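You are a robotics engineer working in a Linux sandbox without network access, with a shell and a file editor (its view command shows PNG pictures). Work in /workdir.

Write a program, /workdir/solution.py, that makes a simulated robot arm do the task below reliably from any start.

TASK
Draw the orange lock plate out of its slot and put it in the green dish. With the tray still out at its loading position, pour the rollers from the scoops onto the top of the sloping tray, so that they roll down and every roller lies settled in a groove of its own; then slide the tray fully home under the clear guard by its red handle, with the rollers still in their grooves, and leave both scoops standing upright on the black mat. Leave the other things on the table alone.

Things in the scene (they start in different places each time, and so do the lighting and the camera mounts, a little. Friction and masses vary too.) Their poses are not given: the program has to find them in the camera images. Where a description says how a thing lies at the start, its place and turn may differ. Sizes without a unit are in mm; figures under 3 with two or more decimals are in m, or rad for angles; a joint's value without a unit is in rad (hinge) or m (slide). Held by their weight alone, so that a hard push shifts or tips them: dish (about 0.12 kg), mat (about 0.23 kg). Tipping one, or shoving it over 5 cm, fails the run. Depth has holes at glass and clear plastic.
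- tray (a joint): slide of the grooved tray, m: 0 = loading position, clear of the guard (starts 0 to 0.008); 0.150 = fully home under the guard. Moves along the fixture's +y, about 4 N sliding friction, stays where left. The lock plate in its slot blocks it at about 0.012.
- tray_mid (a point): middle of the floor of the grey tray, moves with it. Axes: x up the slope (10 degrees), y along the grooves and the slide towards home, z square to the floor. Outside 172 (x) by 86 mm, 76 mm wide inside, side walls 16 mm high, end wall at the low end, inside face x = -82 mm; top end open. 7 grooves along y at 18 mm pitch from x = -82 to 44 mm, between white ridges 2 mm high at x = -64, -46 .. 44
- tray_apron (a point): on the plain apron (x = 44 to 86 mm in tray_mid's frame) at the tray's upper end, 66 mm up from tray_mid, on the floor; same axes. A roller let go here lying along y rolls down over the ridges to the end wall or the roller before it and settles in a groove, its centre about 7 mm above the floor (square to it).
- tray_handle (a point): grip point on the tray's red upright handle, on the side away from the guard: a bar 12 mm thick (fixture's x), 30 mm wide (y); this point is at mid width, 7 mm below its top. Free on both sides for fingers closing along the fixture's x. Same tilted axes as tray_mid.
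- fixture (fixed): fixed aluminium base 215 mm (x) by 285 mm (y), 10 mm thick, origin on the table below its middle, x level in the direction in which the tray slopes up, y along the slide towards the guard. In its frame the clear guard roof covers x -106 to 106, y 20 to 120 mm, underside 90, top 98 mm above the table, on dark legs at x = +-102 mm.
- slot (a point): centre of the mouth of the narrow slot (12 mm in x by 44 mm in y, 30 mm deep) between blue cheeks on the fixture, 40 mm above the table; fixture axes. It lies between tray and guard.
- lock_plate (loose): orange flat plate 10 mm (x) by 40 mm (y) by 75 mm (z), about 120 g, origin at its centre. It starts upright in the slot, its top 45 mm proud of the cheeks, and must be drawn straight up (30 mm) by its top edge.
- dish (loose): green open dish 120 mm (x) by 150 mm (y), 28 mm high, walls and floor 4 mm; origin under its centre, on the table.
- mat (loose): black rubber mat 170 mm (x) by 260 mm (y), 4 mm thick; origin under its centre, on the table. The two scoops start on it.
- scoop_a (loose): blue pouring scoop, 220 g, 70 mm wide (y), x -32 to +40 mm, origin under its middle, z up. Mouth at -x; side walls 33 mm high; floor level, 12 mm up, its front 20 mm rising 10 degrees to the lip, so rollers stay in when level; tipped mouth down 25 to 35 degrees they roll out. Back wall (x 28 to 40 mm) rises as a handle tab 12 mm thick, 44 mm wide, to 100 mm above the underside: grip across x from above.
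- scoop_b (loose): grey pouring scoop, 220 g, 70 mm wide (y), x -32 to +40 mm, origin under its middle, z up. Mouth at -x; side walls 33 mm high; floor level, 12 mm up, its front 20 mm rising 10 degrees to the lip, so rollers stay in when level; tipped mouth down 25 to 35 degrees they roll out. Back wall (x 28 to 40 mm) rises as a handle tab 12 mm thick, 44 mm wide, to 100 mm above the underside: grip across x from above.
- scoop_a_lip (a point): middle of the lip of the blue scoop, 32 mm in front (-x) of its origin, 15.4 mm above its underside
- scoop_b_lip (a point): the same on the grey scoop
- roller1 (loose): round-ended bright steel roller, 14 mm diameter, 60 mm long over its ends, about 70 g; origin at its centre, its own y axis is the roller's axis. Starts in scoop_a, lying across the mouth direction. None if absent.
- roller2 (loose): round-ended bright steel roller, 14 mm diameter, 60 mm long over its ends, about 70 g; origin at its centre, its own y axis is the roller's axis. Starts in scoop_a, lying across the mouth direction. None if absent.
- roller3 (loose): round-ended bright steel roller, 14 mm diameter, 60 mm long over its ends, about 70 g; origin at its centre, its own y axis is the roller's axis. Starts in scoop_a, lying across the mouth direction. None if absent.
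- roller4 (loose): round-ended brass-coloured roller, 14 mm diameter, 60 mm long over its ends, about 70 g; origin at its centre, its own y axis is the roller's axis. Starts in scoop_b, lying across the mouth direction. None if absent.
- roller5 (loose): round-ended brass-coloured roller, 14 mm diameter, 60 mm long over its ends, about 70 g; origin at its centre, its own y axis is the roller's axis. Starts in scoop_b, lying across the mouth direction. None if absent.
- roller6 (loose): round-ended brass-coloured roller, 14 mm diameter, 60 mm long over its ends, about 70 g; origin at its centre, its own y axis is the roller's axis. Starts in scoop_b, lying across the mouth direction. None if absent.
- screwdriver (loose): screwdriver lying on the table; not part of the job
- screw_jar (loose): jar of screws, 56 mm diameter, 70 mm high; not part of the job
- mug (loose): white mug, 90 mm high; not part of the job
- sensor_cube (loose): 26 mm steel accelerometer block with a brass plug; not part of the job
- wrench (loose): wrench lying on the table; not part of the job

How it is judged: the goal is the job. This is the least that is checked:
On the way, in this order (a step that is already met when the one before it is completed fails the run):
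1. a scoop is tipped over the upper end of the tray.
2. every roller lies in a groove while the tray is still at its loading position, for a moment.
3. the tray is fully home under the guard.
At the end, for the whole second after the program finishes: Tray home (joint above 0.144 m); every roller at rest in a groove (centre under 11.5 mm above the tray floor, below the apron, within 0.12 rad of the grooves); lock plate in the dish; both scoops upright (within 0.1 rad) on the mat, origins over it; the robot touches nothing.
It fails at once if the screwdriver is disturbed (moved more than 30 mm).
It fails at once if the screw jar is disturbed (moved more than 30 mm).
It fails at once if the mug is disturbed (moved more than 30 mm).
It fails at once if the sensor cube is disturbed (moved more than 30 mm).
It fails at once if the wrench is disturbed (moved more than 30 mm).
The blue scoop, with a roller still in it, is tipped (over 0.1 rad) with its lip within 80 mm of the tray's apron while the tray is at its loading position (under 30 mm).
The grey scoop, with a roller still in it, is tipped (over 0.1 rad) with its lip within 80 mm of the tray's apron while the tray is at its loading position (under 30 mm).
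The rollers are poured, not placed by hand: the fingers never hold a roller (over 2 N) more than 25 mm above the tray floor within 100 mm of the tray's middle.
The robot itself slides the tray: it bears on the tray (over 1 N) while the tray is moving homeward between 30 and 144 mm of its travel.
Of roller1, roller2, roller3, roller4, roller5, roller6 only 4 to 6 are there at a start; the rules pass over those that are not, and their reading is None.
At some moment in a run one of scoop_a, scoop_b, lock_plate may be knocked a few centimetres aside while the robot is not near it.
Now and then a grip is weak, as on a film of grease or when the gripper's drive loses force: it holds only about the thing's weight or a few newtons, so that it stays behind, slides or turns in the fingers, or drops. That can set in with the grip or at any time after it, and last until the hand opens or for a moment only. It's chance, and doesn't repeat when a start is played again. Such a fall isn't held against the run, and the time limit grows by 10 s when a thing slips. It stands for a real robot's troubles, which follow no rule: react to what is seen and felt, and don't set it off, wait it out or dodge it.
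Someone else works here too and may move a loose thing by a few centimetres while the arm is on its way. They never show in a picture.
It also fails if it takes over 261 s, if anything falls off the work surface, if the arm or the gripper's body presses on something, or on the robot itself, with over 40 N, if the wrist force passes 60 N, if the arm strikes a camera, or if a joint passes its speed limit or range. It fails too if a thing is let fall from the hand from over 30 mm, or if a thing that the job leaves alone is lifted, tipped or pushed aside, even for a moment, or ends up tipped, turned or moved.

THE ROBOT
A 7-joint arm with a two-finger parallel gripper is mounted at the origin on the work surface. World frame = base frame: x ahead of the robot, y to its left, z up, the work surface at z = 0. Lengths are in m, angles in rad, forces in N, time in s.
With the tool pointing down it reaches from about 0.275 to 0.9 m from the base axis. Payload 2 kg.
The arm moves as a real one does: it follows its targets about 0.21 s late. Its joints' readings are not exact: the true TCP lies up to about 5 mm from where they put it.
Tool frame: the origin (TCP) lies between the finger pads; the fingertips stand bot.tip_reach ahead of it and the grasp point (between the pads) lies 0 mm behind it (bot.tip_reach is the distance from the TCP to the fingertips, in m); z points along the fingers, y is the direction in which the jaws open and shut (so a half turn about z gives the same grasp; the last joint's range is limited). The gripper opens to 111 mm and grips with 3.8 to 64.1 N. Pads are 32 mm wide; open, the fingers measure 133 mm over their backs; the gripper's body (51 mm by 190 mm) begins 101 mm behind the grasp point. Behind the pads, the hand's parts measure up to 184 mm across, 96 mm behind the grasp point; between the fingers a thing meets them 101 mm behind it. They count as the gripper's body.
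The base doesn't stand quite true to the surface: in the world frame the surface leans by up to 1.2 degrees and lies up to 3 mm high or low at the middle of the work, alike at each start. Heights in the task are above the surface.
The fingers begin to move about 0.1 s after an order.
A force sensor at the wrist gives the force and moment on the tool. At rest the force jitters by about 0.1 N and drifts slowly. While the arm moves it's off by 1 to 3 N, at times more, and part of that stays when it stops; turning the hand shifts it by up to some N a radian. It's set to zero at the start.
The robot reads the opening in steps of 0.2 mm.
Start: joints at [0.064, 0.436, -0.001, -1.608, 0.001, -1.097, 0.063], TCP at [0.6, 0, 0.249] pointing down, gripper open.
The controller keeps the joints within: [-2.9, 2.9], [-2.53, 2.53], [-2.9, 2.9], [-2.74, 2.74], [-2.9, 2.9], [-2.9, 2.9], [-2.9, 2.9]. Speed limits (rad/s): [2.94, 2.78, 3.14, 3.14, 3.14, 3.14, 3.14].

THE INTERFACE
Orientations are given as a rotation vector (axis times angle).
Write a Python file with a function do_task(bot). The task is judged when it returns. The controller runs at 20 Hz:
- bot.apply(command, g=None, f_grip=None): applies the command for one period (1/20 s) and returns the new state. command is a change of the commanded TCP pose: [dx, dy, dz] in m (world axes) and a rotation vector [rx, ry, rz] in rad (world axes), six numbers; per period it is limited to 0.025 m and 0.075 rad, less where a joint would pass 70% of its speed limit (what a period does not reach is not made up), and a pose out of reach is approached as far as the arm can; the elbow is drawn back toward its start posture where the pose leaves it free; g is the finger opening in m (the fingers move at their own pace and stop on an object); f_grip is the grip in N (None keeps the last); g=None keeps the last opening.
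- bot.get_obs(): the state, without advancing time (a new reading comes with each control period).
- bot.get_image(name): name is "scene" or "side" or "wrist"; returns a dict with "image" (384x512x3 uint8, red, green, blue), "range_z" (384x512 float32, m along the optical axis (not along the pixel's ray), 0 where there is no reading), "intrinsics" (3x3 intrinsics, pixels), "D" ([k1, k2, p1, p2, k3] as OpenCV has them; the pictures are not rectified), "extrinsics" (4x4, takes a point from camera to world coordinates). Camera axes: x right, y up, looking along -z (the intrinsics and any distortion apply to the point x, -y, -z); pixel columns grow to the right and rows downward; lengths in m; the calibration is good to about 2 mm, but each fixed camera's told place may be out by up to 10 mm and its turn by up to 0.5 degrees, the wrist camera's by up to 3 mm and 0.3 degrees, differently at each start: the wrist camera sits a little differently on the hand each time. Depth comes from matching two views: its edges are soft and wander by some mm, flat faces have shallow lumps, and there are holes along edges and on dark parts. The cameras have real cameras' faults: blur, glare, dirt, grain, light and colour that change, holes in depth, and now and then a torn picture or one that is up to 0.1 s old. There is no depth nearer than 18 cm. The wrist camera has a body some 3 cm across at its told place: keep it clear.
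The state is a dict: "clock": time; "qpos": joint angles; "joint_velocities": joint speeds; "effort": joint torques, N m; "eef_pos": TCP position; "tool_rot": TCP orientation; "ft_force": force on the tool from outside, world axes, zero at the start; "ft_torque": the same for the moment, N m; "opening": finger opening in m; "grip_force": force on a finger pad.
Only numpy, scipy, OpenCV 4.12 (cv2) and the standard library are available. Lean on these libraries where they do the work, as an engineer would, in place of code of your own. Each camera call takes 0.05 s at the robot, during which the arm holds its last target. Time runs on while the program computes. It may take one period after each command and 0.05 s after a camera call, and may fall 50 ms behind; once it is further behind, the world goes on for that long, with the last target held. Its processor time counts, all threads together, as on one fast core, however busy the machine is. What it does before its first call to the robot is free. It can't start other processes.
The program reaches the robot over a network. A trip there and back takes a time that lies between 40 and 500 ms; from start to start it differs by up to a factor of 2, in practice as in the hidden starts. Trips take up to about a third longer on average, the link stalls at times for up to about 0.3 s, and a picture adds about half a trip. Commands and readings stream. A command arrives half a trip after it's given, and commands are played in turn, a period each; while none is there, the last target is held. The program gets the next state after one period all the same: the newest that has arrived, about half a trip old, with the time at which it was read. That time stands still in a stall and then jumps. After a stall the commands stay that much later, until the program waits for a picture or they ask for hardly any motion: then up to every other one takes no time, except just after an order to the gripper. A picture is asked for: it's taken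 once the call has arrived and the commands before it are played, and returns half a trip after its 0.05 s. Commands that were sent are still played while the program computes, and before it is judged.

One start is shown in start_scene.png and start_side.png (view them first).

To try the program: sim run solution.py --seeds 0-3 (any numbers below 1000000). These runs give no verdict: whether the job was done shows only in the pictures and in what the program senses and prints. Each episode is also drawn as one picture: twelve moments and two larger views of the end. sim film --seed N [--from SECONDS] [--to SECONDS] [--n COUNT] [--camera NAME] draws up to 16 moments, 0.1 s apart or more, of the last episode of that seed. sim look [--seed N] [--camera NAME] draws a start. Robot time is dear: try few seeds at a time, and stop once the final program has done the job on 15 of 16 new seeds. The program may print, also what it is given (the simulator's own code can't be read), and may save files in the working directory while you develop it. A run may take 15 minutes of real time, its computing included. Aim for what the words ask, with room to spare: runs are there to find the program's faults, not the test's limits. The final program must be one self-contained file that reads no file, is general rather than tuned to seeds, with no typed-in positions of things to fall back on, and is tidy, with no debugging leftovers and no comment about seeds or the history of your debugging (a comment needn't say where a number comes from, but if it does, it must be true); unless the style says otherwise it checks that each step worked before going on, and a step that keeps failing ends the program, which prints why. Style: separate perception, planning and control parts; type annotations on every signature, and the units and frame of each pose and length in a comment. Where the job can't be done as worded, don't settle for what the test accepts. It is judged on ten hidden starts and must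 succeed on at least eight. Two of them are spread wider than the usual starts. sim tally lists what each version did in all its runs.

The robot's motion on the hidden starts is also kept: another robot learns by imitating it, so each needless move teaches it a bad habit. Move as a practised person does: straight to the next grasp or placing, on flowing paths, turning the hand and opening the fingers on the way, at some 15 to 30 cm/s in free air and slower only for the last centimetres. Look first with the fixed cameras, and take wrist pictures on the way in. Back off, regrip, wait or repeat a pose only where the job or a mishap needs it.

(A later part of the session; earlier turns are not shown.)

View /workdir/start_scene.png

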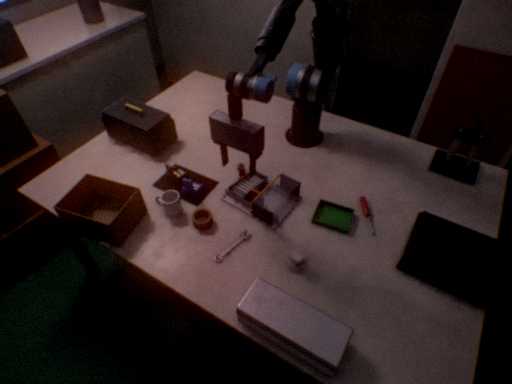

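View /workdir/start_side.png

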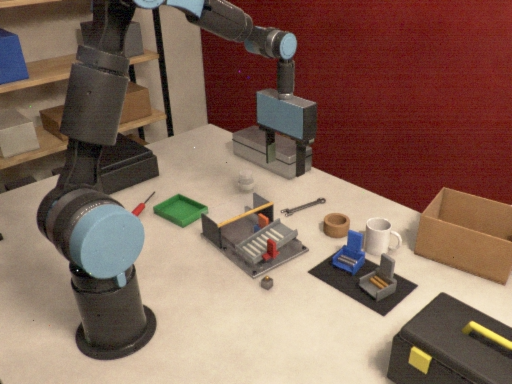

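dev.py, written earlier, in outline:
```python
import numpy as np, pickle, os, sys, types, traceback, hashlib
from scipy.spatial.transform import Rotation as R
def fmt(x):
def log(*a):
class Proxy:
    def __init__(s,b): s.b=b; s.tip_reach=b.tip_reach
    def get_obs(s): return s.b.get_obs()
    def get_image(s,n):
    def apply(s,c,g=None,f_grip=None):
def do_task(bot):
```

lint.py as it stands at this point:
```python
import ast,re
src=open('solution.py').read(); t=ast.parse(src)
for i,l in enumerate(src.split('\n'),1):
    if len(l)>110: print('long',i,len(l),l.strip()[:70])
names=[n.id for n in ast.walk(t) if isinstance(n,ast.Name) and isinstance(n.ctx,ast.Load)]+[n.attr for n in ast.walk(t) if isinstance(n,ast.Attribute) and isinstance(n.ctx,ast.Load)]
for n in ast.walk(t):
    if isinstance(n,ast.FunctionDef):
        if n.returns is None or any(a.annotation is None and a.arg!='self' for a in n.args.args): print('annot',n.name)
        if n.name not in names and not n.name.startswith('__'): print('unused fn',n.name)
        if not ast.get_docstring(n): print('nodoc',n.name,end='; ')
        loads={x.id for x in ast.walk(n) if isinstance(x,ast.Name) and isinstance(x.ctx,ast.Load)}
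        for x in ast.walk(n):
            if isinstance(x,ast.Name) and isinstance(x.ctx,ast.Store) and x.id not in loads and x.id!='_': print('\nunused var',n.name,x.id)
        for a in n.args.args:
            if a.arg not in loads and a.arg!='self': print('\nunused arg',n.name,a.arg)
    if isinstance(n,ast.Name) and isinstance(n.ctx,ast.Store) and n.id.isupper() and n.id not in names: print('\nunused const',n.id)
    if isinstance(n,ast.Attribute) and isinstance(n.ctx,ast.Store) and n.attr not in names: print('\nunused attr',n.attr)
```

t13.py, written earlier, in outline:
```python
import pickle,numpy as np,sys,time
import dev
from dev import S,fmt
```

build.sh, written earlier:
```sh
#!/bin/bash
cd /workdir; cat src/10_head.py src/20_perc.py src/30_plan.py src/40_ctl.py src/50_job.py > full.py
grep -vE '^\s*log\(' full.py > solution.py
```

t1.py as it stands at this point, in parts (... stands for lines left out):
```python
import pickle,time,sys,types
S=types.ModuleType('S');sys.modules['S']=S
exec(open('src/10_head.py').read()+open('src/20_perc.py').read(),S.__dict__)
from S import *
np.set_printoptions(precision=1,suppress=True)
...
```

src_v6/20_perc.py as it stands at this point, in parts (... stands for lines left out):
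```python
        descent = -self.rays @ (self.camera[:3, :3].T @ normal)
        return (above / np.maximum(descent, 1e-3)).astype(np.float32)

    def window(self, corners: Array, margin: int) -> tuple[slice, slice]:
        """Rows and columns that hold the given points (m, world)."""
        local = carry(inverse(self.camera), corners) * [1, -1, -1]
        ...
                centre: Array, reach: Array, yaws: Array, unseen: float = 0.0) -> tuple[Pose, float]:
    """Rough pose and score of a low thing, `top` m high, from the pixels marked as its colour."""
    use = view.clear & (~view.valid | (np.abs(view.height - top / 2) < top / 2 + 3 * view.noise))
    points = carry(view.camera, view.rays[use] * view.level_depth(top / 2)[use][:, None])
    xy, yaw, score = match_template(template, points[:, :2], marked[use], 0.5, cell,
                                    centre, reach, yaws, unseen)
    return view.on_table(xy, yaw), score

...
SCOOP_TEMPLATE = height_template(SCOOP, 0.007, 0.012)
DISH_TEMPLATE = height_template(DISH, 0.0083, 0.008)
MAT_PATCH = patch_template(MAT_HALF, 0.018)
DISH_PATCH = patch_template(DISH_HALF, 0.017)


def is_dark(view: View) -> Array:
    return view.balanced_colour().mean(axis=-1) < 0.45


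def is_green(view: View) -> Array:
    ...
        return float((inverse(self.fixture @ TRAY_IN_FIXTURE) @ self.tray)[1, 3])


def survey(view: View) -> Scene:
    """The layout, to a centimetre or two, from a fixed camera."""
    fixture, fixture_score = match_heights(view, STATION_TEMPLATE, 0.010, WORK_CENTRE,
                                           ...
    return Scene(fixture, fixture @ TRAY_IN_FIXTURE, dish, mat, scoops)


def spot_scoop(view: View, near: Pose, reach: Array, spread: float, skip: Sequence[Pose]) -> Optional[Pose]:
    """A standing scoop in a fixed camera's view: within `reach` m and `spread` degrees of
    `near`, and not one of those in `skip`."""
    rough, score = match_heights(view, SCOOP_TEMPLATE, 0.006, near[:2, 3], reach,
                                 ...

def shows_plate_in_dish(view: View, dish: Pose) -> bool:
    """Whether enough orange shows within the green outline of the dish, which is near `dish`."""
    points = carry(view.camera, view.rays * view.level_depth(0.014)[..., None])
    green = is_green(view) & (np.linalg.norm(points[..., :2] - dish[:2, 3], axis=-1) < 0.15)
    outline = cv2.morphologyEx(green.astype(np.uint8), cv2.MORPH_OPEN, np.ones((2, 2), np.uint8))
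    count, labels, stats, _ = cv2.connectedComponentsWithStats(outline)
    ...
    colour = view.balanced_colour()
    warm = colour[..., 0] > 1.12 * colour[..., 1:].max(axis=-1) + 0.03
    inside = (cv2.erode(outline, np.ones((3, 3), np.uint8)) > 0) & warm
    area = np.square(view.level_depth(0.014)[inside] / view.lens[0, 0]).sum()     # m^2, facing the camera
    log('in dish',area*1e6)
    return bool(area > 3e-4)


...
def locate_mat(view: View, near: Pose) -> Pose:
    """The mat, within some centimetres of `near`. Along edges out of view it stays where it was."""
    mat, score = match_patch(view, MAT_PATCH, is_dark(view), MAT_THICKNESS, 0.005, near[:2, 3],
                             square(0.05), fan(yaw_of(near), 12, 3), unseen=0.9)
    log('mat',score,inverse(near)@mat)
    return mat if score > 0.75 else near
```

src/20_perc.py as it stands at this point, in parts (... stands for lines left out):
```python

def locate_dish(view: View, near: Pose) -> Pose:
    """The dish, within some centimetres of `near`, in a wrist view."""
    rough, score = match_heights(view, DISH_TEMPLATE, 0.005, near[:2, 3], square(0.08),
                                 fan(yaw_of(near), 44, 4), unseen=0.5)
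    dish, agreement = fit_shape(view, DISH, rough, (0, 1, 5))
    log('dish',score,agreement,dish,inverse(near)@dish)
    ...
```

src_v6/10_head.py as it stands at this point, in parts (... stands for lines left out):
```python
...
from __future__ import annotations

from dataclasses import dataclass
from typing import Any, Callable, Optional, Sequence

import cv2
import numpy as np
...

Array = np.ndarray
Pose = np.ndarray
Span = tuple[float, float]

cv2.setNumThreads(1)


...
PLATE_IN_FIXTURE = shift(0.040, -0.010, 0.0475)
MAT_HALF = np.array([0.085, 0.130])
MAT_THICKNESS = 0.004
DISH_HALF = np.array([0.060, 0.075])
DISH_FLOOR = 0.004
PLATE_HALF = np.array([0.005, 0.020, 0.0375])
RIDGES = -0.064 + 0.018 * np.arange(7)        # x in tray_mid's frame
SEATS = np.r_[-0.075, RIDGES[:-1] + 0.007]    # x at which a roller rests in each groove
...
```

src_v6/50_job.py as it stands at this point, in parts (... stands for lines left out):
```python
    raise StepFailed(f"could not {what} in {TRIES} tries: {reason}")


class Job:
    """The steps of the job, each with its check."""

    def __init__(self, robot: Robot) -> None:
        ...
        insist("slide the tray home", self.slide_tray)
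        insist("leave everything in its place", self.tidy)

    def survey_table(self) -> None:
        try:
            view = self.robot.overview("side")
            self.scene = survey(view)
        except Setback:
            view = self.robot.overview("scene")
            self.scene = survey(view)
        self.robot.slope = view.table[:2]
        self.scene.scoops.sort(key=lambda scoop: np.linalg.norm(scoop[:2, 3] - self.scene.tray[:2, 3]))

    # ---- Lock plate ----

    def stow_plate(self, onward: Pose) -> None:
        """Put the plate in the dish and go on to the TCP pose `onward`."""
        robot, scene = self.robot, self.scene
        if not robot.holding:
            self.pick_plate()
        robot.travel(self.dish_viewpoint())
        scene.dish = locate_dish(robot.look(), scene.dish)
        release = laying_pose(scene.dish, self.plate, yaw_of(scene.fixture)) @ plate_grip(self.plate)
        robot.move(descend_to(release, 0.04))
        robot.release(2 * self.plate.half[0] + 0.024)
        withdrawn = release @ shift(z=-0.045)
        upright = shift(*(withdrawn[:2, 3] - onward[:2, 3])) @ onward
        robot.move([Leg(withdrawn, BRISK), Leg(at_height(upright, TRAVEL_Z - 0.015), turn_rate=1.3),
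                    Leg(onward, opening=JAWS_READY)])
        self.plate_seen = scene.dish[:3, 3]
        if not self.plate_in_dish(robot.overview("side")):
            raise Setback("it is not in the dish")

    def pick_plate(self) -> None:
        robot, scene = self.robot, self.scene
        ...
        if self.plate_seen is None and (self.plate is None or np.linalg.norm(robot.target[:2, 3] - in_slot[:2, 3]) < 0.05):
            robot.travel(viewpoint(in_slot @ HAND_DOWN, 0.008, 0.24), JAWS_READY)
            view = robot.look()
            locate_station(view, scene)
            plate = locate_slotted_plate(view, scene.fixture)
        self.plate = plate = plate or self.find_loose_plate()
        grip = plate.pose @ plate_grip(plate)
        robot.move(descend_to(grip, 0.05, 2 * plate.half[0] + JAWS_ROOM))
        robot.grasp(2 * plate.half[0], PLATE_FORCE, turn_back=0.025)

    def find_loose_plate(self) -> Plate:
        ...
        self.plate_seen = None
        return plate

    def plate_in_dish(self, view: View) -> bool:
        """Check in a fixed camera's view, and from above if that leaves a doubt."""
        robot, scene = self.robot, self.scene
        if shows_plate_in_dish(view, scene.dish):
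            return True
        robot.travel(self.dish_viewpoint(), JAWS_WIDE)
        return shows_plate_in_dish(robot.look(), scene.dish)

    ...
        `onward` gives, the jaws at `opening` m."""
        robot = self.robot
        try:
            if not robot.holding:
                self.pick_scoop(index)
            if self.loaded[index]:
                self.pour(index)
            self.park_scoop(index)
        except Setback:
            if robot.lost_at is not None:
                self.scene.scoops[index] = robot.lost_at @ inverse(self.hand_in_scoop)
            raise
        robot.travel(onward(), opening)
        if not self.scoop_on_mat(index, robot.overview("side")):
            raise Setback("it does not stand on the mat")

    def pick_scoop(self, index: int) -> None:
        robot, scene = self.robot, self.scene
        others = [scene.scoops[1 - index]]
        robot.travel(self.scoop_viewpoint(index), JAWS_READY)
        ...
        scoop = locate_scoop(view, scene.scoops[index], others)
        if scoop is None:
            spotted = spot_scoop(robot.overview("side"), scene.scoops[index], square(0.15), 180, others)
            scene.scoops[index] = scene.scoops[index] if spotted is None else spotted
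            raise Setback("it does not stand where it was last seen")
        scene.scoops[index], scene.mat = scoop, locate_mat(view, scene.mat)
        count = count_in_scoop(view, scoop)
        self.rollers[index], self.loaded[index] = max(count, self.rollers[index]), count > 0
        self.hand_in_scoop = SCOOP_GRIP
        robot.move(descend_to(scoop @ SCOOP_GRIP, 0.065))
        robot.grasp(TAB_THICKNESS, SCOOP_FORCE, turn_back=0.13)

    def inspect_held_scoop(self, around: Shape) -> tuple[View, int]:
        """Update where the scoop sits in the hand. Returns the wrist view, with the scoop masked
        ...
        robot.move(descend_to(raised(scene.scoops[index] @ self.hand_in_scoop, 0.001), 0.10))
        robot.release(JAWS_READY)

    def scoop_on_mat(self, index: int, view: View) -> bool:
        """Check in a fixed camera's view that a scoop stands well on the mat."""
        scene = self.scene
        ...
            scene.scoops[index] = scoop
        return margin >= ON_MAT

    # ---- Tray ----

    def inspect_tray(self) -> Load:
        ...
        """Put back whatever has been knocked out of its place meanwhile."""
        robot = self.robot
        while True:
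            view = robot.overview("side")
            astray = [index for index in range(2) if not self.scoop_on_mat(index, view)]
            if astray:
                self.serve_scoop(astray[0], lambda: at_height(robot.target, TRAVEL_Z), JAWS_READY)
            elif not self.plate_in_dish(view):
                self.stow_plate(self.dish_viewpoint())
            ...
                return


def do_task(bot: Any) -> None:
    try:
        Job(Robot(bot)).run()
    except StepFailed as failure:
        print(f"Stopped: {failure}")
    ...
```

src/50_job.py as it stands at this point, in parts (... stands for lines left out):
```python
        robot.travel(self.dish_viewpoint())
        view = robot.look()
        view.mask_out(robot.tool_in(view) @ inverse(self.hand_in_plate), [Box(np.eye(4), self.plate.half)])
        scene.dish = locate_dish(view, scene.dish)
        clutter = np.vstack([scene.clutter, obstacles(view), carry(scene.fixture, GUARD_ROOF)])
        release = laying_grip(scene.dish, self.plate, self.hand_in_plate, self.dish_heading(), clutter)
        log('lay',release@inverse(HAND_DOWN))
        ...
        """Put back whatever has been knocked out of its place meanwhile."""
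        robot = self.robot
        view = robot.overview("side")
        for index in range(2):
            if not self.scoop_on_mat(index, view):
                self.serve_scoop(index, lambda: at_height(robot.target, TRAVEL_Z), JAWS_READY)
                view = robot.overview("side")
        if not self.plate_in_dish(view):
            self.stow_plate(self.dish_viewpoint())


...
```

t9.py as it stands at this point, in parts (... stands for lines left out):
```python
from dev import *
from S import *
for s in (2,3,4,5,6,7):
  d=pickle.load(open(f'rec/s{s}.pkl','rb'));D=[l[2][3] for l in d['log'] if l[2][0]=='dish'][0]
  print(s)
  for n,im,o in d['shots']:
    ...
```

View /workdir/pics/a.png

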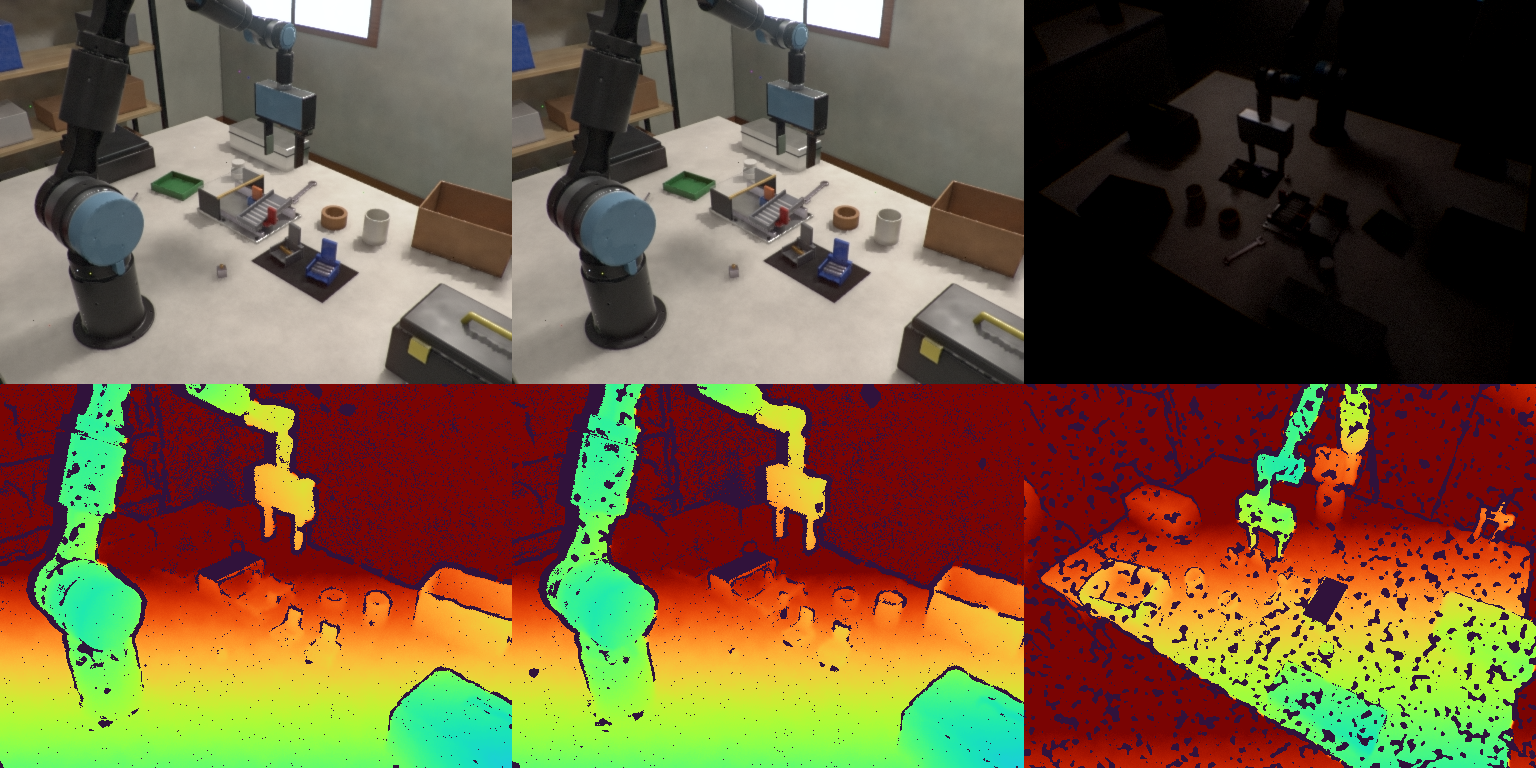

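```bash
cd /workdir && cat > t16.py <<'P'
import pickle,glob,numpy as np,dev,cv2,time
from dev import S,fmt
for s in (210,207):
  for i in (0,2):
    v=S.View(pickle.load(open(f'sv/s{s}.pkl','rb'))[i][1],1,.004); print(v.table)
    m,sc=S.match_patch(v,S.MAT_PATCH,S.is_dark(v),.004,.015,S.WORK_CENTRE,S.WORK_HALF,S.fan(0,45,15)); print(fmt(m),sc)
    print(fmt(S.locate_mat(v,m)))
P
python3 t16.py
```

```text
[-0.00382143  0.00849528  0.0151485 ]
<490.0 -180.0 13.8 | 0.5 0.2 0.0> 0.6922989102560366
mat 0.9455 <0.0 -5.0 0.0 | -0.0 0.0 3.0>
<490.0 -185.0 13.8 | 0.5 0.2 3.0>
[-0.00309416  0.00870147  0.01499717]
<505.0 435.0 18.9 | 0.5 0.2 0.0> 0.6620624200793888
mat 0.7493 <10.0 10.0 -0.0 | 0.0 -0.0 12.0>
<505.0 435.0 18.9 | 0.5 0.2 0.0>
[-0.0032756   0.0072383   0.00358401]
<460.0 -285.0 1.8 | 0.4 0.2 0.0> 0.6546992811285727
mat 0.77 <15.0 -0.0 0.0 | 0.0 0.0 -6.0>
<475.0 -285.0 1.8 | 0.4 0.2 -6.0>
[-0.00140343  0.00733182  0.00341575]
<475.0 -270.0 1.5 | 0.4 0.1 0.0> 0.6306316736258175
mat 0.7914 <-5.0 -15.0 0.0 | -0.0 -0.0 -6.0>
<470.0 -285.0 1.4 | 0.4 0.1 -6.0>
```

```bash
cd /workdir && cat > t17.py <<'P'
import pickle,glob,numpy as np,dev,cv2,time,copy
from dev import S,fmt
S.log=lambda *a:None
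ims=[(f[3:7]+'_%d'%i,pickle.load(open(f,'rb'))[i][1]) for f in sorted(glob.glob('sv/s*.pkl')) for i in (0,2)]
ims+=[(f[4:-4],[x for x in pickle.load(open(f,'rb'))['shots'] if x[0]=='side'][0][1]) for f in sorted(glob.glob('rec/s*.pkl'))]
pickle.dump(ims,open('sides.pkl','wb'))
def dark2(v):
    c=v.balanced_colour(); r,g,b=np.moveaxis(c,-1,0); return (c.mean(-1)<.45)&~S.is_green(v)
tiles=[]
for n,im in ims:
    v=S.View(im,1,.004); out=[]
    for mk,un in ((S.is_dark(v),0),(dark2(v),0),(dark2(v),.4)):
        m,sc=S.match_patch(v,S.MAT_PATCH,mk,.004,.015,S.WORK_CENTRE,S.WORK_HALF,S.fan(0,45,15),un)
        w=copy.copy(v); pts=S.carry(v.camera,v.rays*v.level_depth(.002)[...,None]); far=np.linalg.norm(pts[...,:2]-m[:2,3],axis=-1)>.17
        m2,sc2=S.match_patch(w,S.MAT_PATCH,mk&far,.004,.015,S.WORK_CENTRE,S.WORK_HALF,S.fan(0,45,15),un)
        out.append('y%4.0f %.2f/%.2f'%(m[1,3]*1000,sc,sc2))
    f,fs=S.match_heights(v,S.STATION_TEMPLATE,.01,S.WORK_CENTRE,np.array([.27,.35]),S.fan(0,66,6))
    w=copy.copy(v); w.valid=v.valid&(np.linalg.norm(v.points[...,:2]-f[:2,3],axis=-1)>.17)
    f2,fs2=S.match_heights(w,S.STATION_TEMPLATE,.01,S.WORK_CENTRE,np.array([.27,.35]),S.fan(0,66,6))
    print(n,' | '.join(out),'  fixture %.2f/%.2f'%(fs,fs2))
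    if n in('s207_0','s210_2'): tiles+=[im['image'][...,::-1],np.dstack([dark2(v)*255,S.is_green(v)*255,(np.abs(v.height-.002)<.014)*100]).astype(np.uint8)]
cv2.imwrite('pics/a.png',np.vstack([np.hstack(tiles[:2]),np.hstack(tiles[2:])]))
P
python3 t17.py
```

View /workdir/pics/a.png

```text
s100_0 y-240 0.69/0.42 | y-240 0.69/0.43 | y-240 0.75/0.53   fixture 0.32/0.11
s100_2 y-240 0.67/0.41 | y-240 0.67/0.41 | y-240 0.73/0.51   fixture 0.38/0.12
s101_0 y-300 0.67/0.56 | y-300 0.67/0.48 | y-300 0.75/0.58   fixture 0.35/0.12
s101_2 y-300 0.71/0.57 | y-300 0.71/0.48 | y-300 0.77/0.59   fixture 0.39/0.11
s102_0 y-255 0.64/0.60 | y-255 0.64/0.43 | y-270 0.70/0.52   fixture 0.38/0.12
s102_2 y-270 0.66/0.57 | y-270 0.66/0.43 | y-270 0.73/0.53   fixture 0.33/0.10
s103_0 y-285 0.67/0.35 | y-285 0.67/0.35 | y-300 0.73/0.50   fixture 0.36/0.12
s103_2 y-300 0.65/0.38 | y-300 0.65/0.38 | y-300 0.72/0.49   fixture 0.38/0.13
s200_0 y-300 0.69/0.51 | y-300 0.69/0.47 | y-300 0.75/0.58   fixture 0.39/0.11
s200_2 y-300 0.69/0.59 | y-300 0.69/0.45 | y-300 0.76/0.53   fixture 0.41/0.13
s201_0 y-300 0.67/0.52 | y-300 0.67/0.35 | y-300 0.71/0.49   fixture 0.36/0.11
s201_2 y-300 0.66/0.57 | y-300 0.66/0.38 | y-300 0.71/0.48   fixture 0.34/0.11
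s202_0 y-300 0.67/0.53 | y-300 0.67/0.39 | y-300 0.72/0.53   fixture 0.41/0.12
s202_2 y-300 0.67/0.52 | y-300 0.67/0.40 | y-300 0.72/0.54   fixture 0.40/0.13
s203_0 y-330 0.71/0.57 | y-330 0.71/0.51 | y-330 0.76/0.60   fixture 0.44/0.14
s203_2 y-330 0.71/0.68 | y-330 0.71/0.50 | y-330 0.77/0.57   fixture 0.43/0.12
s204_0 y-330 0.70/0.47 | y-330 0.70/0.35 | y-330 0.76/0.53   fixture 0.40/0.12
s204_2 y-330 0.68/0.48 | y-330 0.68/0.36 | y-330 0.73/0.56   fixture 0.35/0.12
s205_0 y-300 0.69/0.64 | y-300 0.69/0.37 | y-300 0.77/0.52   fixture 0.39/0.11
s205_2 y-300 0.69/0.62 | y-300 0.69/0.39 | y-300 0.76/0.53   fixture 0.39/0.12
s206_0 y-315 0.72/0.69 | y-315 0.72/0.33 | y-315 0.77/0.49   fixture 0.44/0.12
s206_2 y-315 0.74/0.67 | y-315 0.74/0.36 | y-315 0.79/0.49   fixture 0.45/0.13
s207_0 y-285 0.65/0.45 | y-285 0.65/0.34 | y-285 0.70/0.55   fixture 0.43/0.21
s207_2 y-270 0.63/0.47 | y-270 0.63/0.35 | y-285 0.68/0.54   fixture 0.38/0.20
s208_0 y-180 0.70/0.56 | y-180 0.70/0.55 | y-180 0.75/0.65   fixture 0.39/0.09
s208_2 y-165 0.73/0.58 | y-165 0.73/0.49 | y-165 0.77/0.59   fixture 0.38/0.09
s209_0 y-195 0.70/0.57 | y-195 0.70/0.38 | y-195 0.75/0.56   fixture 0.30/0.14
s209_2 y-195 0.69/0.50 | y-195 0.69/0.38 | y-195 0.74/0.57   fixture 0.31/0.16
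s210_0 y-180 0.69/0.62 | y-180 0.69/0.36 | y-180 0.75/0.56   fixture 0.42/0.11
s210_2 y 435 0.66/0.66 | y-195 0.66/0.35 | y-195 0.74/0.55   fixture 0.44/0.11
s211_0 y-285 0.69/0.56 | y-285 0.69/0.49 | y-285 0.75/0.57   fixture 0.45/0.12
s211_2 y-285 0.68/0.62 | y-285 0.68/0.48 | y-285 0.74/0.57   fixture 0.38/0.11
s1 y-360 0.66/0.41 | y-360 0.66/0.40 | y-360 0.73/0.51   fixture 0.37/0.13
s10 y-285 0.68/0.38 | y-285 0.68/0.38 | y-285 0.73/0.53   fixture 0.44/0.13
s11 y 465 0.69/0.65 | y-225 0.65/0.51 | y-225 0.72/0.60   fixture 0.35/0.18
s12 y-360 0.68/0.52 | y-360 0.68/0.37 | y-360 0.74/0.49   fixture 0.40/0.11
s13 y-180 0.68/0.38 | y-180 0.68/0.38 | y-180 0.75/0.56   fixture 0.38/0.11
s14 y-270 0.73/0.58 | y-270 0.73/0.39 | y-285 0.79/0.57   fixture 0.36/0.18
s15 y-345 0.69/0.52 | y-345 0.69/0.52 | y-345 0.74/0.61   fixture 0.34/0.15
s16 y-375 0.63/0.61 | y-375 0.63/0.33 | y-390 0.71/0.48   fixture 0.35/0.11
s17 y-285 0.68/0.41 | y-285 0.68/0.41 | y-285 0.76/0.56   fixture 0.41/0.16
s18 y-240 0.70/0.43 | y-240 0.70/0.43 | y-240 0.76/0.53   fixture 0.34/0.11
s19 y 450 0.69/0.66 | y-270 0.66/0.32 | y-270 0.74/0.48   fixture 0.41/0.11
s2 y-330 0.64/0.40 | y-330 0.64/0.40 | y-330 0.70/0.58   fixture 0.42/0.11
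s20 y 405 0.68/0.67 | y-330 0.67/0.32 | y-330 0.73/0.49   fixture 0.41/0.12
s21 y-345 0.64/0.51 | y-345 0.64/0.43 | y-345 0.71/0.55   fixture 0.41/0.13
s22 y-240 0.70/0.41 | y-240 0.70/0.33 | y-240 0.76/0.54   fixture 0.33/0.11
s23 y-315 0.72/0.41 | y-315 0.72/0.36 | y-315 0.77/0.54   fixture 0.41/0.16
s24 y-255 0.64/0.37 | y-255 0.64/0.37 | y-255 0.71/0.57   fixture 0.42/0.12
s25 y-300 0.75/0.69 | y-300 0.75/0.36 | y-315 0.79/0.54   fixture 0.37/0.10
s26 y-195 0.72/0.40 | y-195 0.72/0.40 | y-210 0.79/0.50   fixture 0.40/0.13
s27 y-315 0.78/0.57 | y-315 0.78/0.45 | y-315 0.83/0.54   fixture 0.42/0.13
s3 y-255 0.67/0.44 | y-255 0.67/0.36 | y-255 0.71/0.54   fixture 0.41/0.15
s4 y-270 0.69/0.68 | y-270 0.69/0.44 | y-270 0.75/0.52   fixture 0.38/0.11
s5 y-240 0.72/0.38 | y-240 0.72/0.38 | y-240 0.78/0.53   fixture 0.41/0.11
s6 y-330 0.63/0.55 | y-330 0.63/0.47 | y-330 0.70/0.57   fixture 0.40/0.16
s7 y-360 0.62/0.39 | y-360 0.62/0.35 | y-360 0.68/0.54   fixture 0.43/0.12
s8 y-375 0.66/0.45 | y-375 0.66/0.40 | y-375 0.72/0.51   fixture 0.35/0.12
s9 y-270 0.70/0.40 | y-270 0.70/0.40 | y-270 0.76/0.56   fixture 0.43/0.13
```

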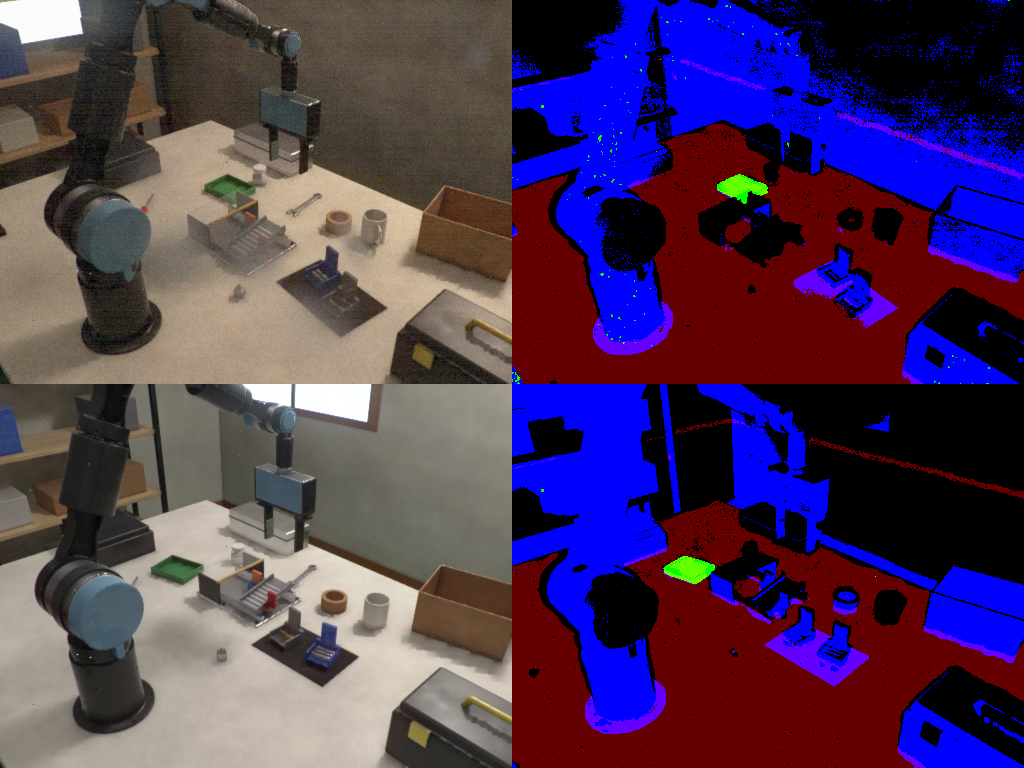

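```bash
cd /workdir && cat > t18.py <<'P'
import pickle,numpy as np,dev
from dev import S
S.log=lambda *a:None
R=[]
for n,im in pickle.load(open('sides.pkl','rb')):
    v=S.View(im,1,.004); c=v.balanced_colour().mean(-1); g=S.is_green(v); row=[]
    pts=S.carry(v.camera,v.rays*v.level_depth(.002)[...,None])
    for th in (.45,.52,.6):
        mk=(c<th)&~g
        m,sc=S.match_patch(v,S.MAT_PATCH,mk,.004,.015,S.WORK_CENTRE,S.WORK_HALF,S.fan(0,45,15))
        far=np.linalg.norm(pts[...,:2]-m[:2,3],axis=-1)>.17
        sc2=S.match_patch(v,S.MAT_PATCH,mk&far,.004,.015,S.WORK_CENTRE,S.WORK_HALF,S.fan(0,45,15))[1]
        fine=S.match_patch(v,S.MAT_PATCH,mk,.004,.005,m[:2,3],S.square(.05),S.fan(S.yaw_of(m),12,3),.9)[1]
        row.append((sc,sc2,sc-sc2,fine))
    R.append(row)
R=np.array(R); print(R.min(0).round(2)); print(R.max(0).round(2)); print(R.mean(0).round(2))
P
python3 t18.py
```

```text
[[0.62 0.32 0.14 0.77]
 [0.61 0.36 0.11 0.84]
 [0.59 0.43 0.   0.71]]
[[0.78 0.55 0.4  0.97]
 [0.76 0.59 0.38 0.97]
 [0.76 0.69 0.26 0.98]]
[[0.68 0.4  0.28 0.93]
 [0.68 0.45 0.23 0.94]
 [0.66 0.51 0.16 0.92]]
```

```bash
cd /workdir && python3 - <<'P'
def sub(f,pairs):
    t=open(f).read()
    for a,b in pairs:
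        assert t.count(a)==1,(f,a,t.count(a))
        t=t.replace(a,b)
    open(f,'w').write(t)
def between(f,a,b,new):
    t=open(f).read(); i=t.index(a); j=t.index(b,i); open(f,'w').write(t[:i]+new+t[j:])
P='src/20_perc.py'
between(P,'def survey(view','def spot_scoop(','''def spot_fixture(view: View) -> Optional[Pose]:
    """The fixture, to a centimetre or two, in a fixed camera's view."""
    rough, score = match_heights(view, STATION_TEMPLATE, 0.010, WORK_CENTRE, np.array([0.27, 0.35]),
                                 fan(0.0, 66, 6))
    log('survey fixture',score)
    return fit_shape(view, STATION, rough)[0] if score > 0.2 else None


def spot_dish(view: View) -> Optional[Pose]:
    """The dish's rough place, not its heading: the middle of the biggest green patch on the table."""
    points = view.level_points(DISH_RIM / 2)
    green = (is_green(view) & view.clear & (~view.valid | (np.abs(view.height) < 2 * DISH_RIM))
             & (np.abs(points[..., :2] - WORK_CENTRE) < WORK_HALF).all(axis=-1))
    count, labels, stats, _ = cv2.connectedComponentsWithStats(
        cv2.morphologyEx(green.astype(np.uint8), cv2.MORPH_OPEN, np.ones((3, 3), np.uint8)))
    if count < 2:
        return None
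    patch = labels == 1 + stats[1:, cv2.CC_STAT_AREA].argmax()
    log('survey dish',view.area_of(patch)*1e4,points[patch].mean(axis=0))
    return view.on_table(points[patch][:, :2].mean(axis=0), 0.0) if view.area_of(patch) > 1.5e-3 else None


def spot_mat(view: View) -> Optional[Pose]:
    """The mat in a fixed camera's view."""
    rough, score = match_patch(view, MAT_PATCH, is_dark(view), MAT_THICKNESS, 0.015, WORK_CENTRE, WORK_HALF,
                               fan(0.0, 45, 15))
    log('survey mat',score)
    return locate_mat(view, rough) if score > 0.55 else None


def spot_scoops(view: View, mat: Pose) -> Optional[list[Pose]]:
    """Both scoops, standing on the mat."""
    scoops: list[Pose] = []
    for _ in range(2):
        scoop = spot_scoop(view, mat, np.array([0.09, 0.13]), 40, scoops)
        if scoop is None:
            return None
        scoops.append(scoop)
    return scoops


''')
sub(P,[
('''    def window(self''','''    def level_points(self, height: float) -> Array:
        """Where (m, world) each ray meets the plane `height` m above the table."""
        return carry(self.camera, self.rays * self.level_depth(height)[..., None])

    def area_of(self, pixels: Array) -> float:
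        """Area (m^2, facing the camera) that the marked pixels cover at about the table's distance."""
        return float(np.square(self.level_depth(DISH_RIM / 2)[pixels] / self.lens[0, 0]).sum())

    def window(self'''),
("DISH_PATCH = patch_template(DISH_HALF, 0.017)\n",""),
("    return view.balanced_colour().mean(axis=-1) < 0.45\n","    return (view.balanced_colour().mean(axis=-1) < 0.48) & ~is_green(view)\n"),
('''    """A standing scoop in a fixed camera's view: within''','''    """A standing scoop, roughly: within'''),
("    points = carry(view.camera, view.rays * view.level_depth(0.014)[..., None])\n","    points = view.level_points(DISH_RIM / 2)\n"),
('''    area = np.square(view.level_depth(0.014)[inside] / view.lens[0, 0]).sum()     # m^2, facing the camera
    log('in dish',area*1e6)
    return float(area / (4 * PLATE_HALF[1] * PLATE_HALF[2]))''','''    log('in dish',view.area_of(inside)*1e6)
    return view.area_of(inside) / (4 * PLATE_HALF[1] * PLATE_HALF[2])'''),
('''near[:2, 3], square(0.08),
                                 fan(yaw_of(near), 44, 4), unseen=0.5)''','''near[:2, 3], square(0.05),
                                 fan(0.0, 90, 6), unseen=0.5)'''),
('''    points = carry(view.camera, view.rays[use] * view.level_depth(top / 2)[use][:, None])
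    xy, yaw, score = match_template(template, points[:, :2], marked[use], 0.5, cell,
''','''    xy, yaw, score = match_template(template, view.level_points(top / 2)[use][:, :2], marked[use], 0.5, cell,
'''),
])
sub('src/10_head.py',[("DISH_HALF = np.array([0.060, 0.075])\nDISH_FLOOR = 0.004\n","DISH_FLOOR, DISH_RIM = 0.004, 0.028\n"),
("Optional, Sequence\n","Optional, Sequence, TypeVar\n"),
("Span = tuple[float, float]\n",'Span = tuple[float, float]\nFound = TypeVar("Found")\n')])
J='src/50_job.py'
between(J,'    def survey_table','    # ---- Lock plate','''    def survey_table(self) -> None:
        """Find the things with the fixed cameras, taking further pictures only for what the first
        does not show. The scoop nearer the tray is served first."""
        robot = self.robot
        views = [robot.overview("side")]
        robot.slope = views[0].table[:2]

        def find(name: str, spot: Callable[[View], Optional[Found]]) -> Found:
            """What `spot` makes of the first picture that shows the thing."""
            for index, camera in enumerate(("side", "side", "scene")):
                if index == len(views):
                    views.append(robot.overview(camera))
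                found = spot(views[index])
                if found is not None:
                    return found
            raise Setback(f"no camera shows the {name}")

        fixture, dish, mat = find("fixture", spot_fixture), find("dish", spot_dish), find("mat", spot_mat)
        try:
            scoops = find("scoops", lambda view: spot_scoops(view, mat))
        except Setback:
            robot.travel(viewpoint(mat @ HAND_DOWN, 0.03, 0.30), JAWS_WIDE)
            scoops = spot_scoops(robot.look(), mat)
            if scoops is None:
                raise
        tray = fixture @ TRAY_IN_FIXTURE
        scoops.sort(key=lambda scoop: np.linalg.norm(scoop[:2, 3] - tray[:2, 3]))
        self.scene = Scene(fixture, tray, dish, mat, scoops, obstacles(views[0]))

''')
sub(J,[
('''        if not self.plate_in_dish(robot.overview("side")):''','''        if not self.plate_in_dish():'''),
('''        locate_station(view, scene)
''','''        try:
            locate_station(view, scene)
        except Setback:
            scene.fixture = otherwise(spot_fixture(robot.overview("side")), scene.fixture)
            raise
'''),
('''        scene.dish = locate_dish(view, scene.dish)
''','''        scene.dish = otherwise(spot_dish(view), scene.dish)
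        scene.dish = locate_dish(view, scene.dish)
'''),
('''    def plate_in_dish(self, view: View) -> bool:
        """Check in a fixed camera's view, and from above if that leaves a doubt."""
        robot, scene = self.robot, self.scene
        if plate_share_in_dish(view, scene.dish) > SEEN_IN_DISH:
            return True
''','''    def plate_in_dish(self) -> bool:
        """Check with the fixed cameras, and from above if they leave a doubt."""
        robot, scene = self.robot, self.scene
        for camera in ("side", "scene"):
            if plate_share_in_dish(robot.overview(camera), scene.dish) > SEEN_IN_DISH:
                return True
'''),
('''class Job:
''','''def otherwise(found: Optional[Found], last: Found) -> Found:
    """What has just been found, or else what was known before."""
    return last if found is None else found


class Job:
'''),
('''            if not robot.holding:
                self.pick_scoop(index)
''','''            if not robot.holding:
                self.inspect_scoop(index)
                if self.scoop_is_done(index):
                    robot.travel(onward(), opening)
                    return
                self.hand_in_scoop = SCOOP_GRIP
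                robot.move(descend_to(self.scene.scoops[index] @ SCOOP_GRIP, 0.065))
                robot.grasp(TAB_THICKNESS, SCOOP_FORCE, turn_back=0.13)
'''),
('''        if not self.scoop_on_mat(index, robot.overview("side")):
            raise Setback("it does not stand on the mat")''','''        if not self.scoop_on_mat(index):
            raise Setback("it is not seen standing on the mat")'''),
('''    def pick_scoop(self, index: int) -> None:
        """Find a scoop on the way in, count its rollers, and take it by its tab."""''','''    def inspect_scoop(self, index: int) -> None:
        """Measure a standing scoop and the mat from above, and count the scoop's rollers."""'''),
("scene.scoops[index] = scene.scoops[index] if spotted is None else spotted","scene.scoops[index] = otherwise(spotted, scene.scoops[index])"),
('''        self.rollers[index], self.loaded[index] = max(count, self.rollers[index]), count > 0
        self.hand_in_scoop = SCOOP_GRIP
        robot.move(descend_to(scoop @ SCOOP_GRIP, 0.065))
        robot.grasp(TAB_THICKNESS, SCOOP_FORCE, turn_back=0.13)
''','''        self.rollers[index] = max(count, self.rollers[index])
        self.loaded[index] |= count > 0

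    def scoop_is_done(self, index: int) -> bool:
        """Whether a scoop, as last measured, is empty and stands upright and well on the mat."""
        scoop = self.scene.scoops[index]
        return not self.loaded[index] and lean_of(scoop) < 0.05 and mat_margin(self.scene.mat, scoop) >= ON_MAT
'''),
])
between(J,'    def scoop_on_mat','    # ---- Tray ----','''    def scoop_on_mat(self, index: int) -> bool:
        """Check with a fixed camera that a scoop stands well on the mat. A bad picture does not
        decide: a second one is taken."""
        scene = self.scene
        for _ in range(2):
            view = self.robot.overview("side")
            scoop = spot_scoop(view, scene.scoops[index], square(0.08), 60, [scene.scoops[1 - index]])
            if scoop is None:
                continue
            on_mat = mat_margin(locate_mat(view, scene.mat), scoop) >= ON_MAT
            if not on_mat or np.linalg.norm(scoop[:2, 3] - scene.scoops[index][:2, 3]) > 0.025:
                scene.scoops[index] = scoop
            if on_mat:
                return True
        return False

''')
between(J,'''        view = robot.overview("side")
        for index in range(2):''','\n\ndef do_task','''        for index in range(2):
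            if not self.scoop_on_mat(index):
                self.serve_scoop(index, lambda: robot.target, JAWS_READY)
        if not self.plate_in_dish():
            self.stow_plate(self.dish_viewpoint())
''')
sub(J,[("lambda: robot.target, JAWS_READY","lambda: at_height(robot.target, TRAVEL_Z), JAWS_READY")])
P
./build.sh; python3 lint.py; cat > t19.py <<'P'
from t13 import *
import glob
for n,im in pickle.load(open('sides.pkl','rb')):
    L=[]; S.log=lambda *a:L.append(a); t=time.process_time()
    v=S.View(im,1,.004); f,d,m=S.spot_fixture(v),S.spot_dish(v),S.spot_mat(v); sc=S.spot_scoops(v,m)
    print(n,' '.join('%.2f'%x for a in L for x in a[1:] if isinstance(x,float)),[x is None for x in (f,d,m,sc)].count(True),np.round(d[:2,3],3),'%.2f'%(time.process_time()-t))
S.log=lambda *a:None
for f in sorted(glob.glob('sv/s*.pkl')):
    v=S.View(pickle.load(open(f,'rb'))[1][1],1,.004); print(f,[None if x is None else tuple(np.round(x[:2,3],2).tolist()) for x in (S.spot_fixture(v),S.spot_dish(v),S.spot_mat(v))])
for s in list(range(2,16))+[18,19,21,22,24,25,27]:
  d=pickle.load(open(f'rec/s{s}.pkl','rb'))
  n,im,o=d['shots'][0]; T=S.shift(*o['eef_pos'])@S.turn(*o['tool_rot']); cit=S.inverse(T)@im['extrinsics']
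  k,a=[(k,a) for k,_,a in d['log'] if a[0]=='dish'][0]; v=wv(d,k-1); half=S.PLATE_HALF[[1,2,0]] if s==27 else S.PLATE_HALF
  v.mask_out(v.camera@S.inverse(cit)@S.inverse(S.plate_grip(S.Plate(None,half))),[S.Box(np.eye(4),half)]); t=time.process_time(); sp=S.spot_dish(v); r=S.locate_dish(v,sp); print(s,fmt(S.inverse(a[3])@sp),fmt(S.inverse(a[3])@r),'%.2f'%(time.process_time()-t))
P
python3 t19.py
```

```text
long 1402 111 return not self.loaded[index] and lean_of(scoop) < 0.05 and mat_margin
unused fn do_task
nodoc __init__; nodoc __init__; nodoc __init__; s100_0 0.32 135.40 0.68 0.96 0.60 0.53 0 [0.375 0.253] 3.34
s100_2 0.38 136.58 0.67 0.95 0.56 0.55 0 [0.375 0.253] 2.96
s101_0 0.35 109.70 0.68 0.94 0.59 0.53 0 [0.387 0.428] 1.73
s101_2 0.39 108.99 0.71 0.93 0.62 0.51 0 [0.387 0.428] 1.64
s102_0 0.38 132.13 0.65 0.92 0.55 0.53 0 [0.391 0.335] 1.78
s102_2 0.33 131.76 0.65 0.94 0.57 0.53 0 [0.391 0.335] 2.48
s103_0 0.36 80.95 0.67 0.94 0.59 0.55 0 [0.532 0.457] 2.36
s103_2 0.38 80.95 0.63 0.94 0.60 0.59 0 [0.531 0.455] 1.92
s200_0 0.39 77.31 0.70 0.92 0.60 0.51 0 [0.622 0.328] 2.06
s200_2 0.41 75.85 0.70 0.93 0.60 0.51 0 [0.622 0.328] 2.14
s201_0 0.36 128.28 0.68 0.94 0.71 0.48 0 [0.548 0.448] 1.81
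s201_2 0.34 128.81 0.68 0.92 0.65 0.54 0 [0.547 0.447] 1.71
s202_0 0.41 101.88 0.66 0.95 0.61 0.51 0 [0.561 0.303] 1.86
s202_2 0.40 102.89 0.66 0.95 0.62 0.58 0 [0.561 0.302] 1.71
s203_0 0.44 89.84 0.71 0.96 0.59 0.54 0 [0.553 0.397] 1.91
s203_2 0.43 91.05 0.71 0.95 0.56 0.53 0 [0.553 0.396] 1.70
s204_0 0.40 104.70 0.70 0.97 0.57 0.56 0 [0.529 0.433] 1.96
s204_2 0.35 106.48 0.68 0.94 0.56 0.51 0 [0.529 0.433] 1.70
s205_0 0.39 124.06 0.69 0.96 0.53 0.46 0 [0.456 0.438] 1.74
s205_2 0.39 124.28 0.68 0.96 0.56 0.51 0 [0.456 0.438] 2.10
s206_0 0.44 130.93 0.72 0.92 0.60 0.45 0 [0.485 0.312] 3.35
s206_2 0.45 129.32 0.71 0.92 0.59 0.47 0 [0.485 0.312] 2.13
s207_0 0.43 113.87 0.72 0.79 0.62 0.55 0 [0.626 0.343] 1.84
s207_2 0.38 111.64 0.69 0.81 0.66 0.50 0 [0.627 0.343] 1.77
s208_0 0.39 123.71 0.68 0.95 0.53 0.47 0 [0.469 0.462] 1.92
s208_2 0.38 124.00 0.70 0.95 0.53 0.50 0 [0.469 0.462] 1.81
s209_0 0.30 115.19 0.70 0.95 0.56 0.55 0 [0.449 0.368] 1.93
s209_2 0.31 116.37 0.69 0.93 0.60 0.49 0 [0.45  0.368] 1.86
s210_0 0.42 122.11 0.69 0.95 0.54 0.44 0 [0.489 0.44 ] 2.18
s210_2 0.44 122.40 0.66 0.95 0.50 0.49 0 [0.489 0.44 ] 2.27
s211_0 0.45 108.57 0.66 0.92 0.59 0.53 0 [0.465 0.495] 2.16
s211_2 0.38 109.37 0.68 0.93 0.57 0.57 0 [0.464 0.493] 2.36
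s1 0.37 127.86 0.65 0.93 0.60 0.51 0 [0.377 0.411] 1.98
s10 0.44 112.92 0.67 0.93 0.52 0.48 0 [0.518 0.315] 2.02
s11 0.35 120.82 0.64 0.89 0.52 0.49 0 [0.423 0.439] 1.84
s12 0.40 130.67 0.67 0.91 0.60 0.58 0 [0.442 0.434] 2.05
s13 0.38 89.65 0.69 0.95 0.54 0.47 0 [0.563 0.439] 1.95
s14 0.36 134.02 0.72 0.95 0.59 0.47 0 [0.444 0.401] 2.14
s15 0.34 121.63 0.70 0.95 0.56 0.52 0 [0.564 0.41 ] 2.09
s16 0.35 123.29 0.62 0.94 0.67 0.60 0 [0.571 0.237] 1.97
s17 0.41 89.29 0.68 0.97 0.61 0.48 0 [0.412 0.305] 2.30
s18 0.34 129.03 0.71 0.96 0.52 0.47 0 [0.377 0.475] 1.83
s19 0.41 126.96 0.64 0.96 0.57 0.51 0 [0.49  0.448] 2.07
s2 0.42 67.59 0.65 0.97 0.55 0.53 0 [0.535 0.309] 1.93
s20 0.41 127.04 0.68 0.94 0.62 0.59 0 [0.583 0.358] 1.96
s21 0.41 111.59 0.65 0.87 0.58 0.53 0 [0.575 0.377] 2.34
s22 0.33 99.15 0.67 0.94 0.53 0.50 0 [0.473 0.414] 1.96
s23 0.41 103.44 0.72 0.96 0.54 0.51 0 [0.496 0.392] 1.90
s24 0.42 125.46 0.63 0.95 0.61 0.56 0 [0.448 0.448] 2.07
s25 0.37 125.28 0.75 0.95 0.45 0.42 0 [0.449 0.43 ] 1.84
s26 0.40 117.17 0.71 0.96 0.55 0.47 0 [0.432 0.447] 1.95
s27 0.42 62.68 0.78 0.94 0.57 0.50 0 [0.502 0.341] 1.98
s3 0.41 105.26 0.65 0.94 0.52 0.46 0 [0.521 0.38 ] 2.15
s4 0.38 97.99 0.68 0.95 0.55 0.50 0 [0.454 0.423] 2.09
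s5 0.41 107.06 0.72 0.95 0.56 0.46 0 [0.551 0.408] 2.37
s6 0.40 119.39 0.64 0.94 0.61 0.57 0 [0.382 0.392] 2.15
s7 0.43 63.94 0.61 0.91 0.62 0.55 0 [0.512 0.277] 2.33
s8 0.35 115.91 0.66 0.95 0.58 0.54 0 [0.473 0.4  ] 2.33
s9 0.43 111.83 0.70 0.95 0.54 0.48 0 [0.562 0.42 ] 2.13
sv/s100.pkl [(0.59, 0.15), None, None]
sv/s101.pkl [(0.47, 0.16), (0.42, 0.43), (0.5, -0.28)]
sv/s102.pkl [(0.6, 0.16), None, (0.56, -0.24)]
sv/s103.pkl [(0.59, 0.17), (0.56, 0.44), (0.48, -0.3)]
sv/s200.pkl [(0.56, 0.03), None, (0.52, -0.32)]
sv/s201.pkl [(0.61, 0.15), None, (0.43, -0.31)]
sv/s202.pkl [(0.46, -0.0), (0.57, 0.27), None]
sv/s203.pkl [(0.53, 0.09), (0.57, 0.38), (0.54, -0.34)]
sv/s204.pkl [(0.55, 0.12), (0.54, 0.44), (0.58, 0.12)]
sv/s205.pkl [(0.51, 0.1), (0.46, 0.45), (0.62, -0.3)]
sv/s206.pkl [(0.55, -0.0), (0.48, 0.36), (0.15, 0.04)]
sv/s207.pkl [(0.45, 0.07), (0.63, 0.34), (0.46, -0.28)]
sv/s208.pkl [(0.58, 0.19), None, (0.48, -0.15)]
sv/s209.pkl [(0.59, 0.16), None, None]
sv/s210.pkl [(0.57, 0.14), (0.51, 0.45), (0.5, -0.18)]
sv/s211.pkl [(0.53, 0.04), (0.46, 0.48), (0.43, -0.3)]
2 <-4.3 -19.2 0.0 | -0.0 -0.0 2.6> <-0.0 -0.0 0.0 | -0.0 -0.0 0.0> 0.10
3 <-7.9 -9.8 0.0 | -0.0 0.0 2.6> <-0.0 -0.0 -0.0 | -0.0 0.0 -0.0> 0.09
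4 <1.8 -19.7 0.0 | -0.0 0.0 1.9> <0.0 -0.0 -0.0 | -0.0 0.0 -0.0> 0.09
5 <-0.1 -14.7 0.0 | -0.0 -0.0 2.7> <-0.0 -0.0 0.0 | -0.0 -0.0 0.0> 0.11
6 <-0.9 -8.1 0.0 | -0.0 -0.0 16.9> <-0.0 0.0 0.0 | -0.0 -0.0 0.0> 0.11
7 <-2.1 -18.3 0.0 | -0.0 -0.0 8.6> <0.0 -0.0 0.0 | -0.0 -0.0 -0.0> 0.10
8 <-1.5 -18.3 0.0 | -0.0 -0.0 10.9> <0.0 0.0 0.0 | -0.0 -0.0 0.0> 0.11
9 <0.9 -6.6 -0.0 | 0.0 -0.0 16.9> <-0.0 0.0 -0.0 | 0.0 -0.0 0.0> 0.07
10 <-1.0 -11.1 0.0 | -0.0 0.0 -2.6> <-0.0 0.0 0.0 | -0.0 0.0 0.0> 0.14
11 <-5.4 -11.3 0.0 | -0.0 -0.0 -5.6> <0.0 -0.0 0.0 | -0.0 -0.0 -0.0> 0.11
12 <0.2 -8.1 0.0 | -0.0 0.0 13.5> <-0.0 0.0 0.0 | -0.0 0.0 -0.0> 0.08
13 <-1.7 -9.7 -0.0 | 0.0 -0.0 14.3> <0.0 0.0 -0.0 | 0.0 -0.0 -0.0> 0.07
14 <-12.4 -16.2 0.0 | 0.0 0.0 -4.8> <-0.0 0.0 0.0 | 0.0 0.0 0.0> 0.12
15 <-11.9 -8.5 -0.0 | -0.0 0.0 -1.8> <0.0 -0.0 -0.0 | -0.0 0.0 -0.0> 0.13
18 <-4.2 -12.0 0.0 | -0.0 -0.0 -13.8> <-0.0 0.0 0.0 | -0.0 -0.0 0.0> 0.14
19 <-1.9 -8.8 -0.0 | 0.0 -0.0 3.3> <0.0 0.0 -0.0 | 0.0 -0.0 -0.0> 0.13
21 <-9.9 -9.0 0.0 | -0.0 -0.0 -17.0> <-0.0 0.0 0.0 | -0.0 -0.0 0.0> 0.14
22 <-5.8 -10.7 -0.0 | 0.0 -0.0 0.5> <0.0 -0.0 0.0 | 0.0 -0.0 -0.0> 0.09
24 <-6.3 -12.8 -0.0 | 0.0 0.0 -15.3> <-0.0 -0.0 -0.0 | 0.0 -0.0 0.0> 0.08
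25 <-12.1 -15.0 0.0 | 0.0 0.0 4.9> <0.0 -0.0 0.0 | 0.0 0.0 0.0> 0.10
27 <-20.3 -14.6 0.0 | 0.0 -0.0 -12.5> <0.0 -0.0 0.0 | 0.0 -0.0 -0.0> 0.10
```

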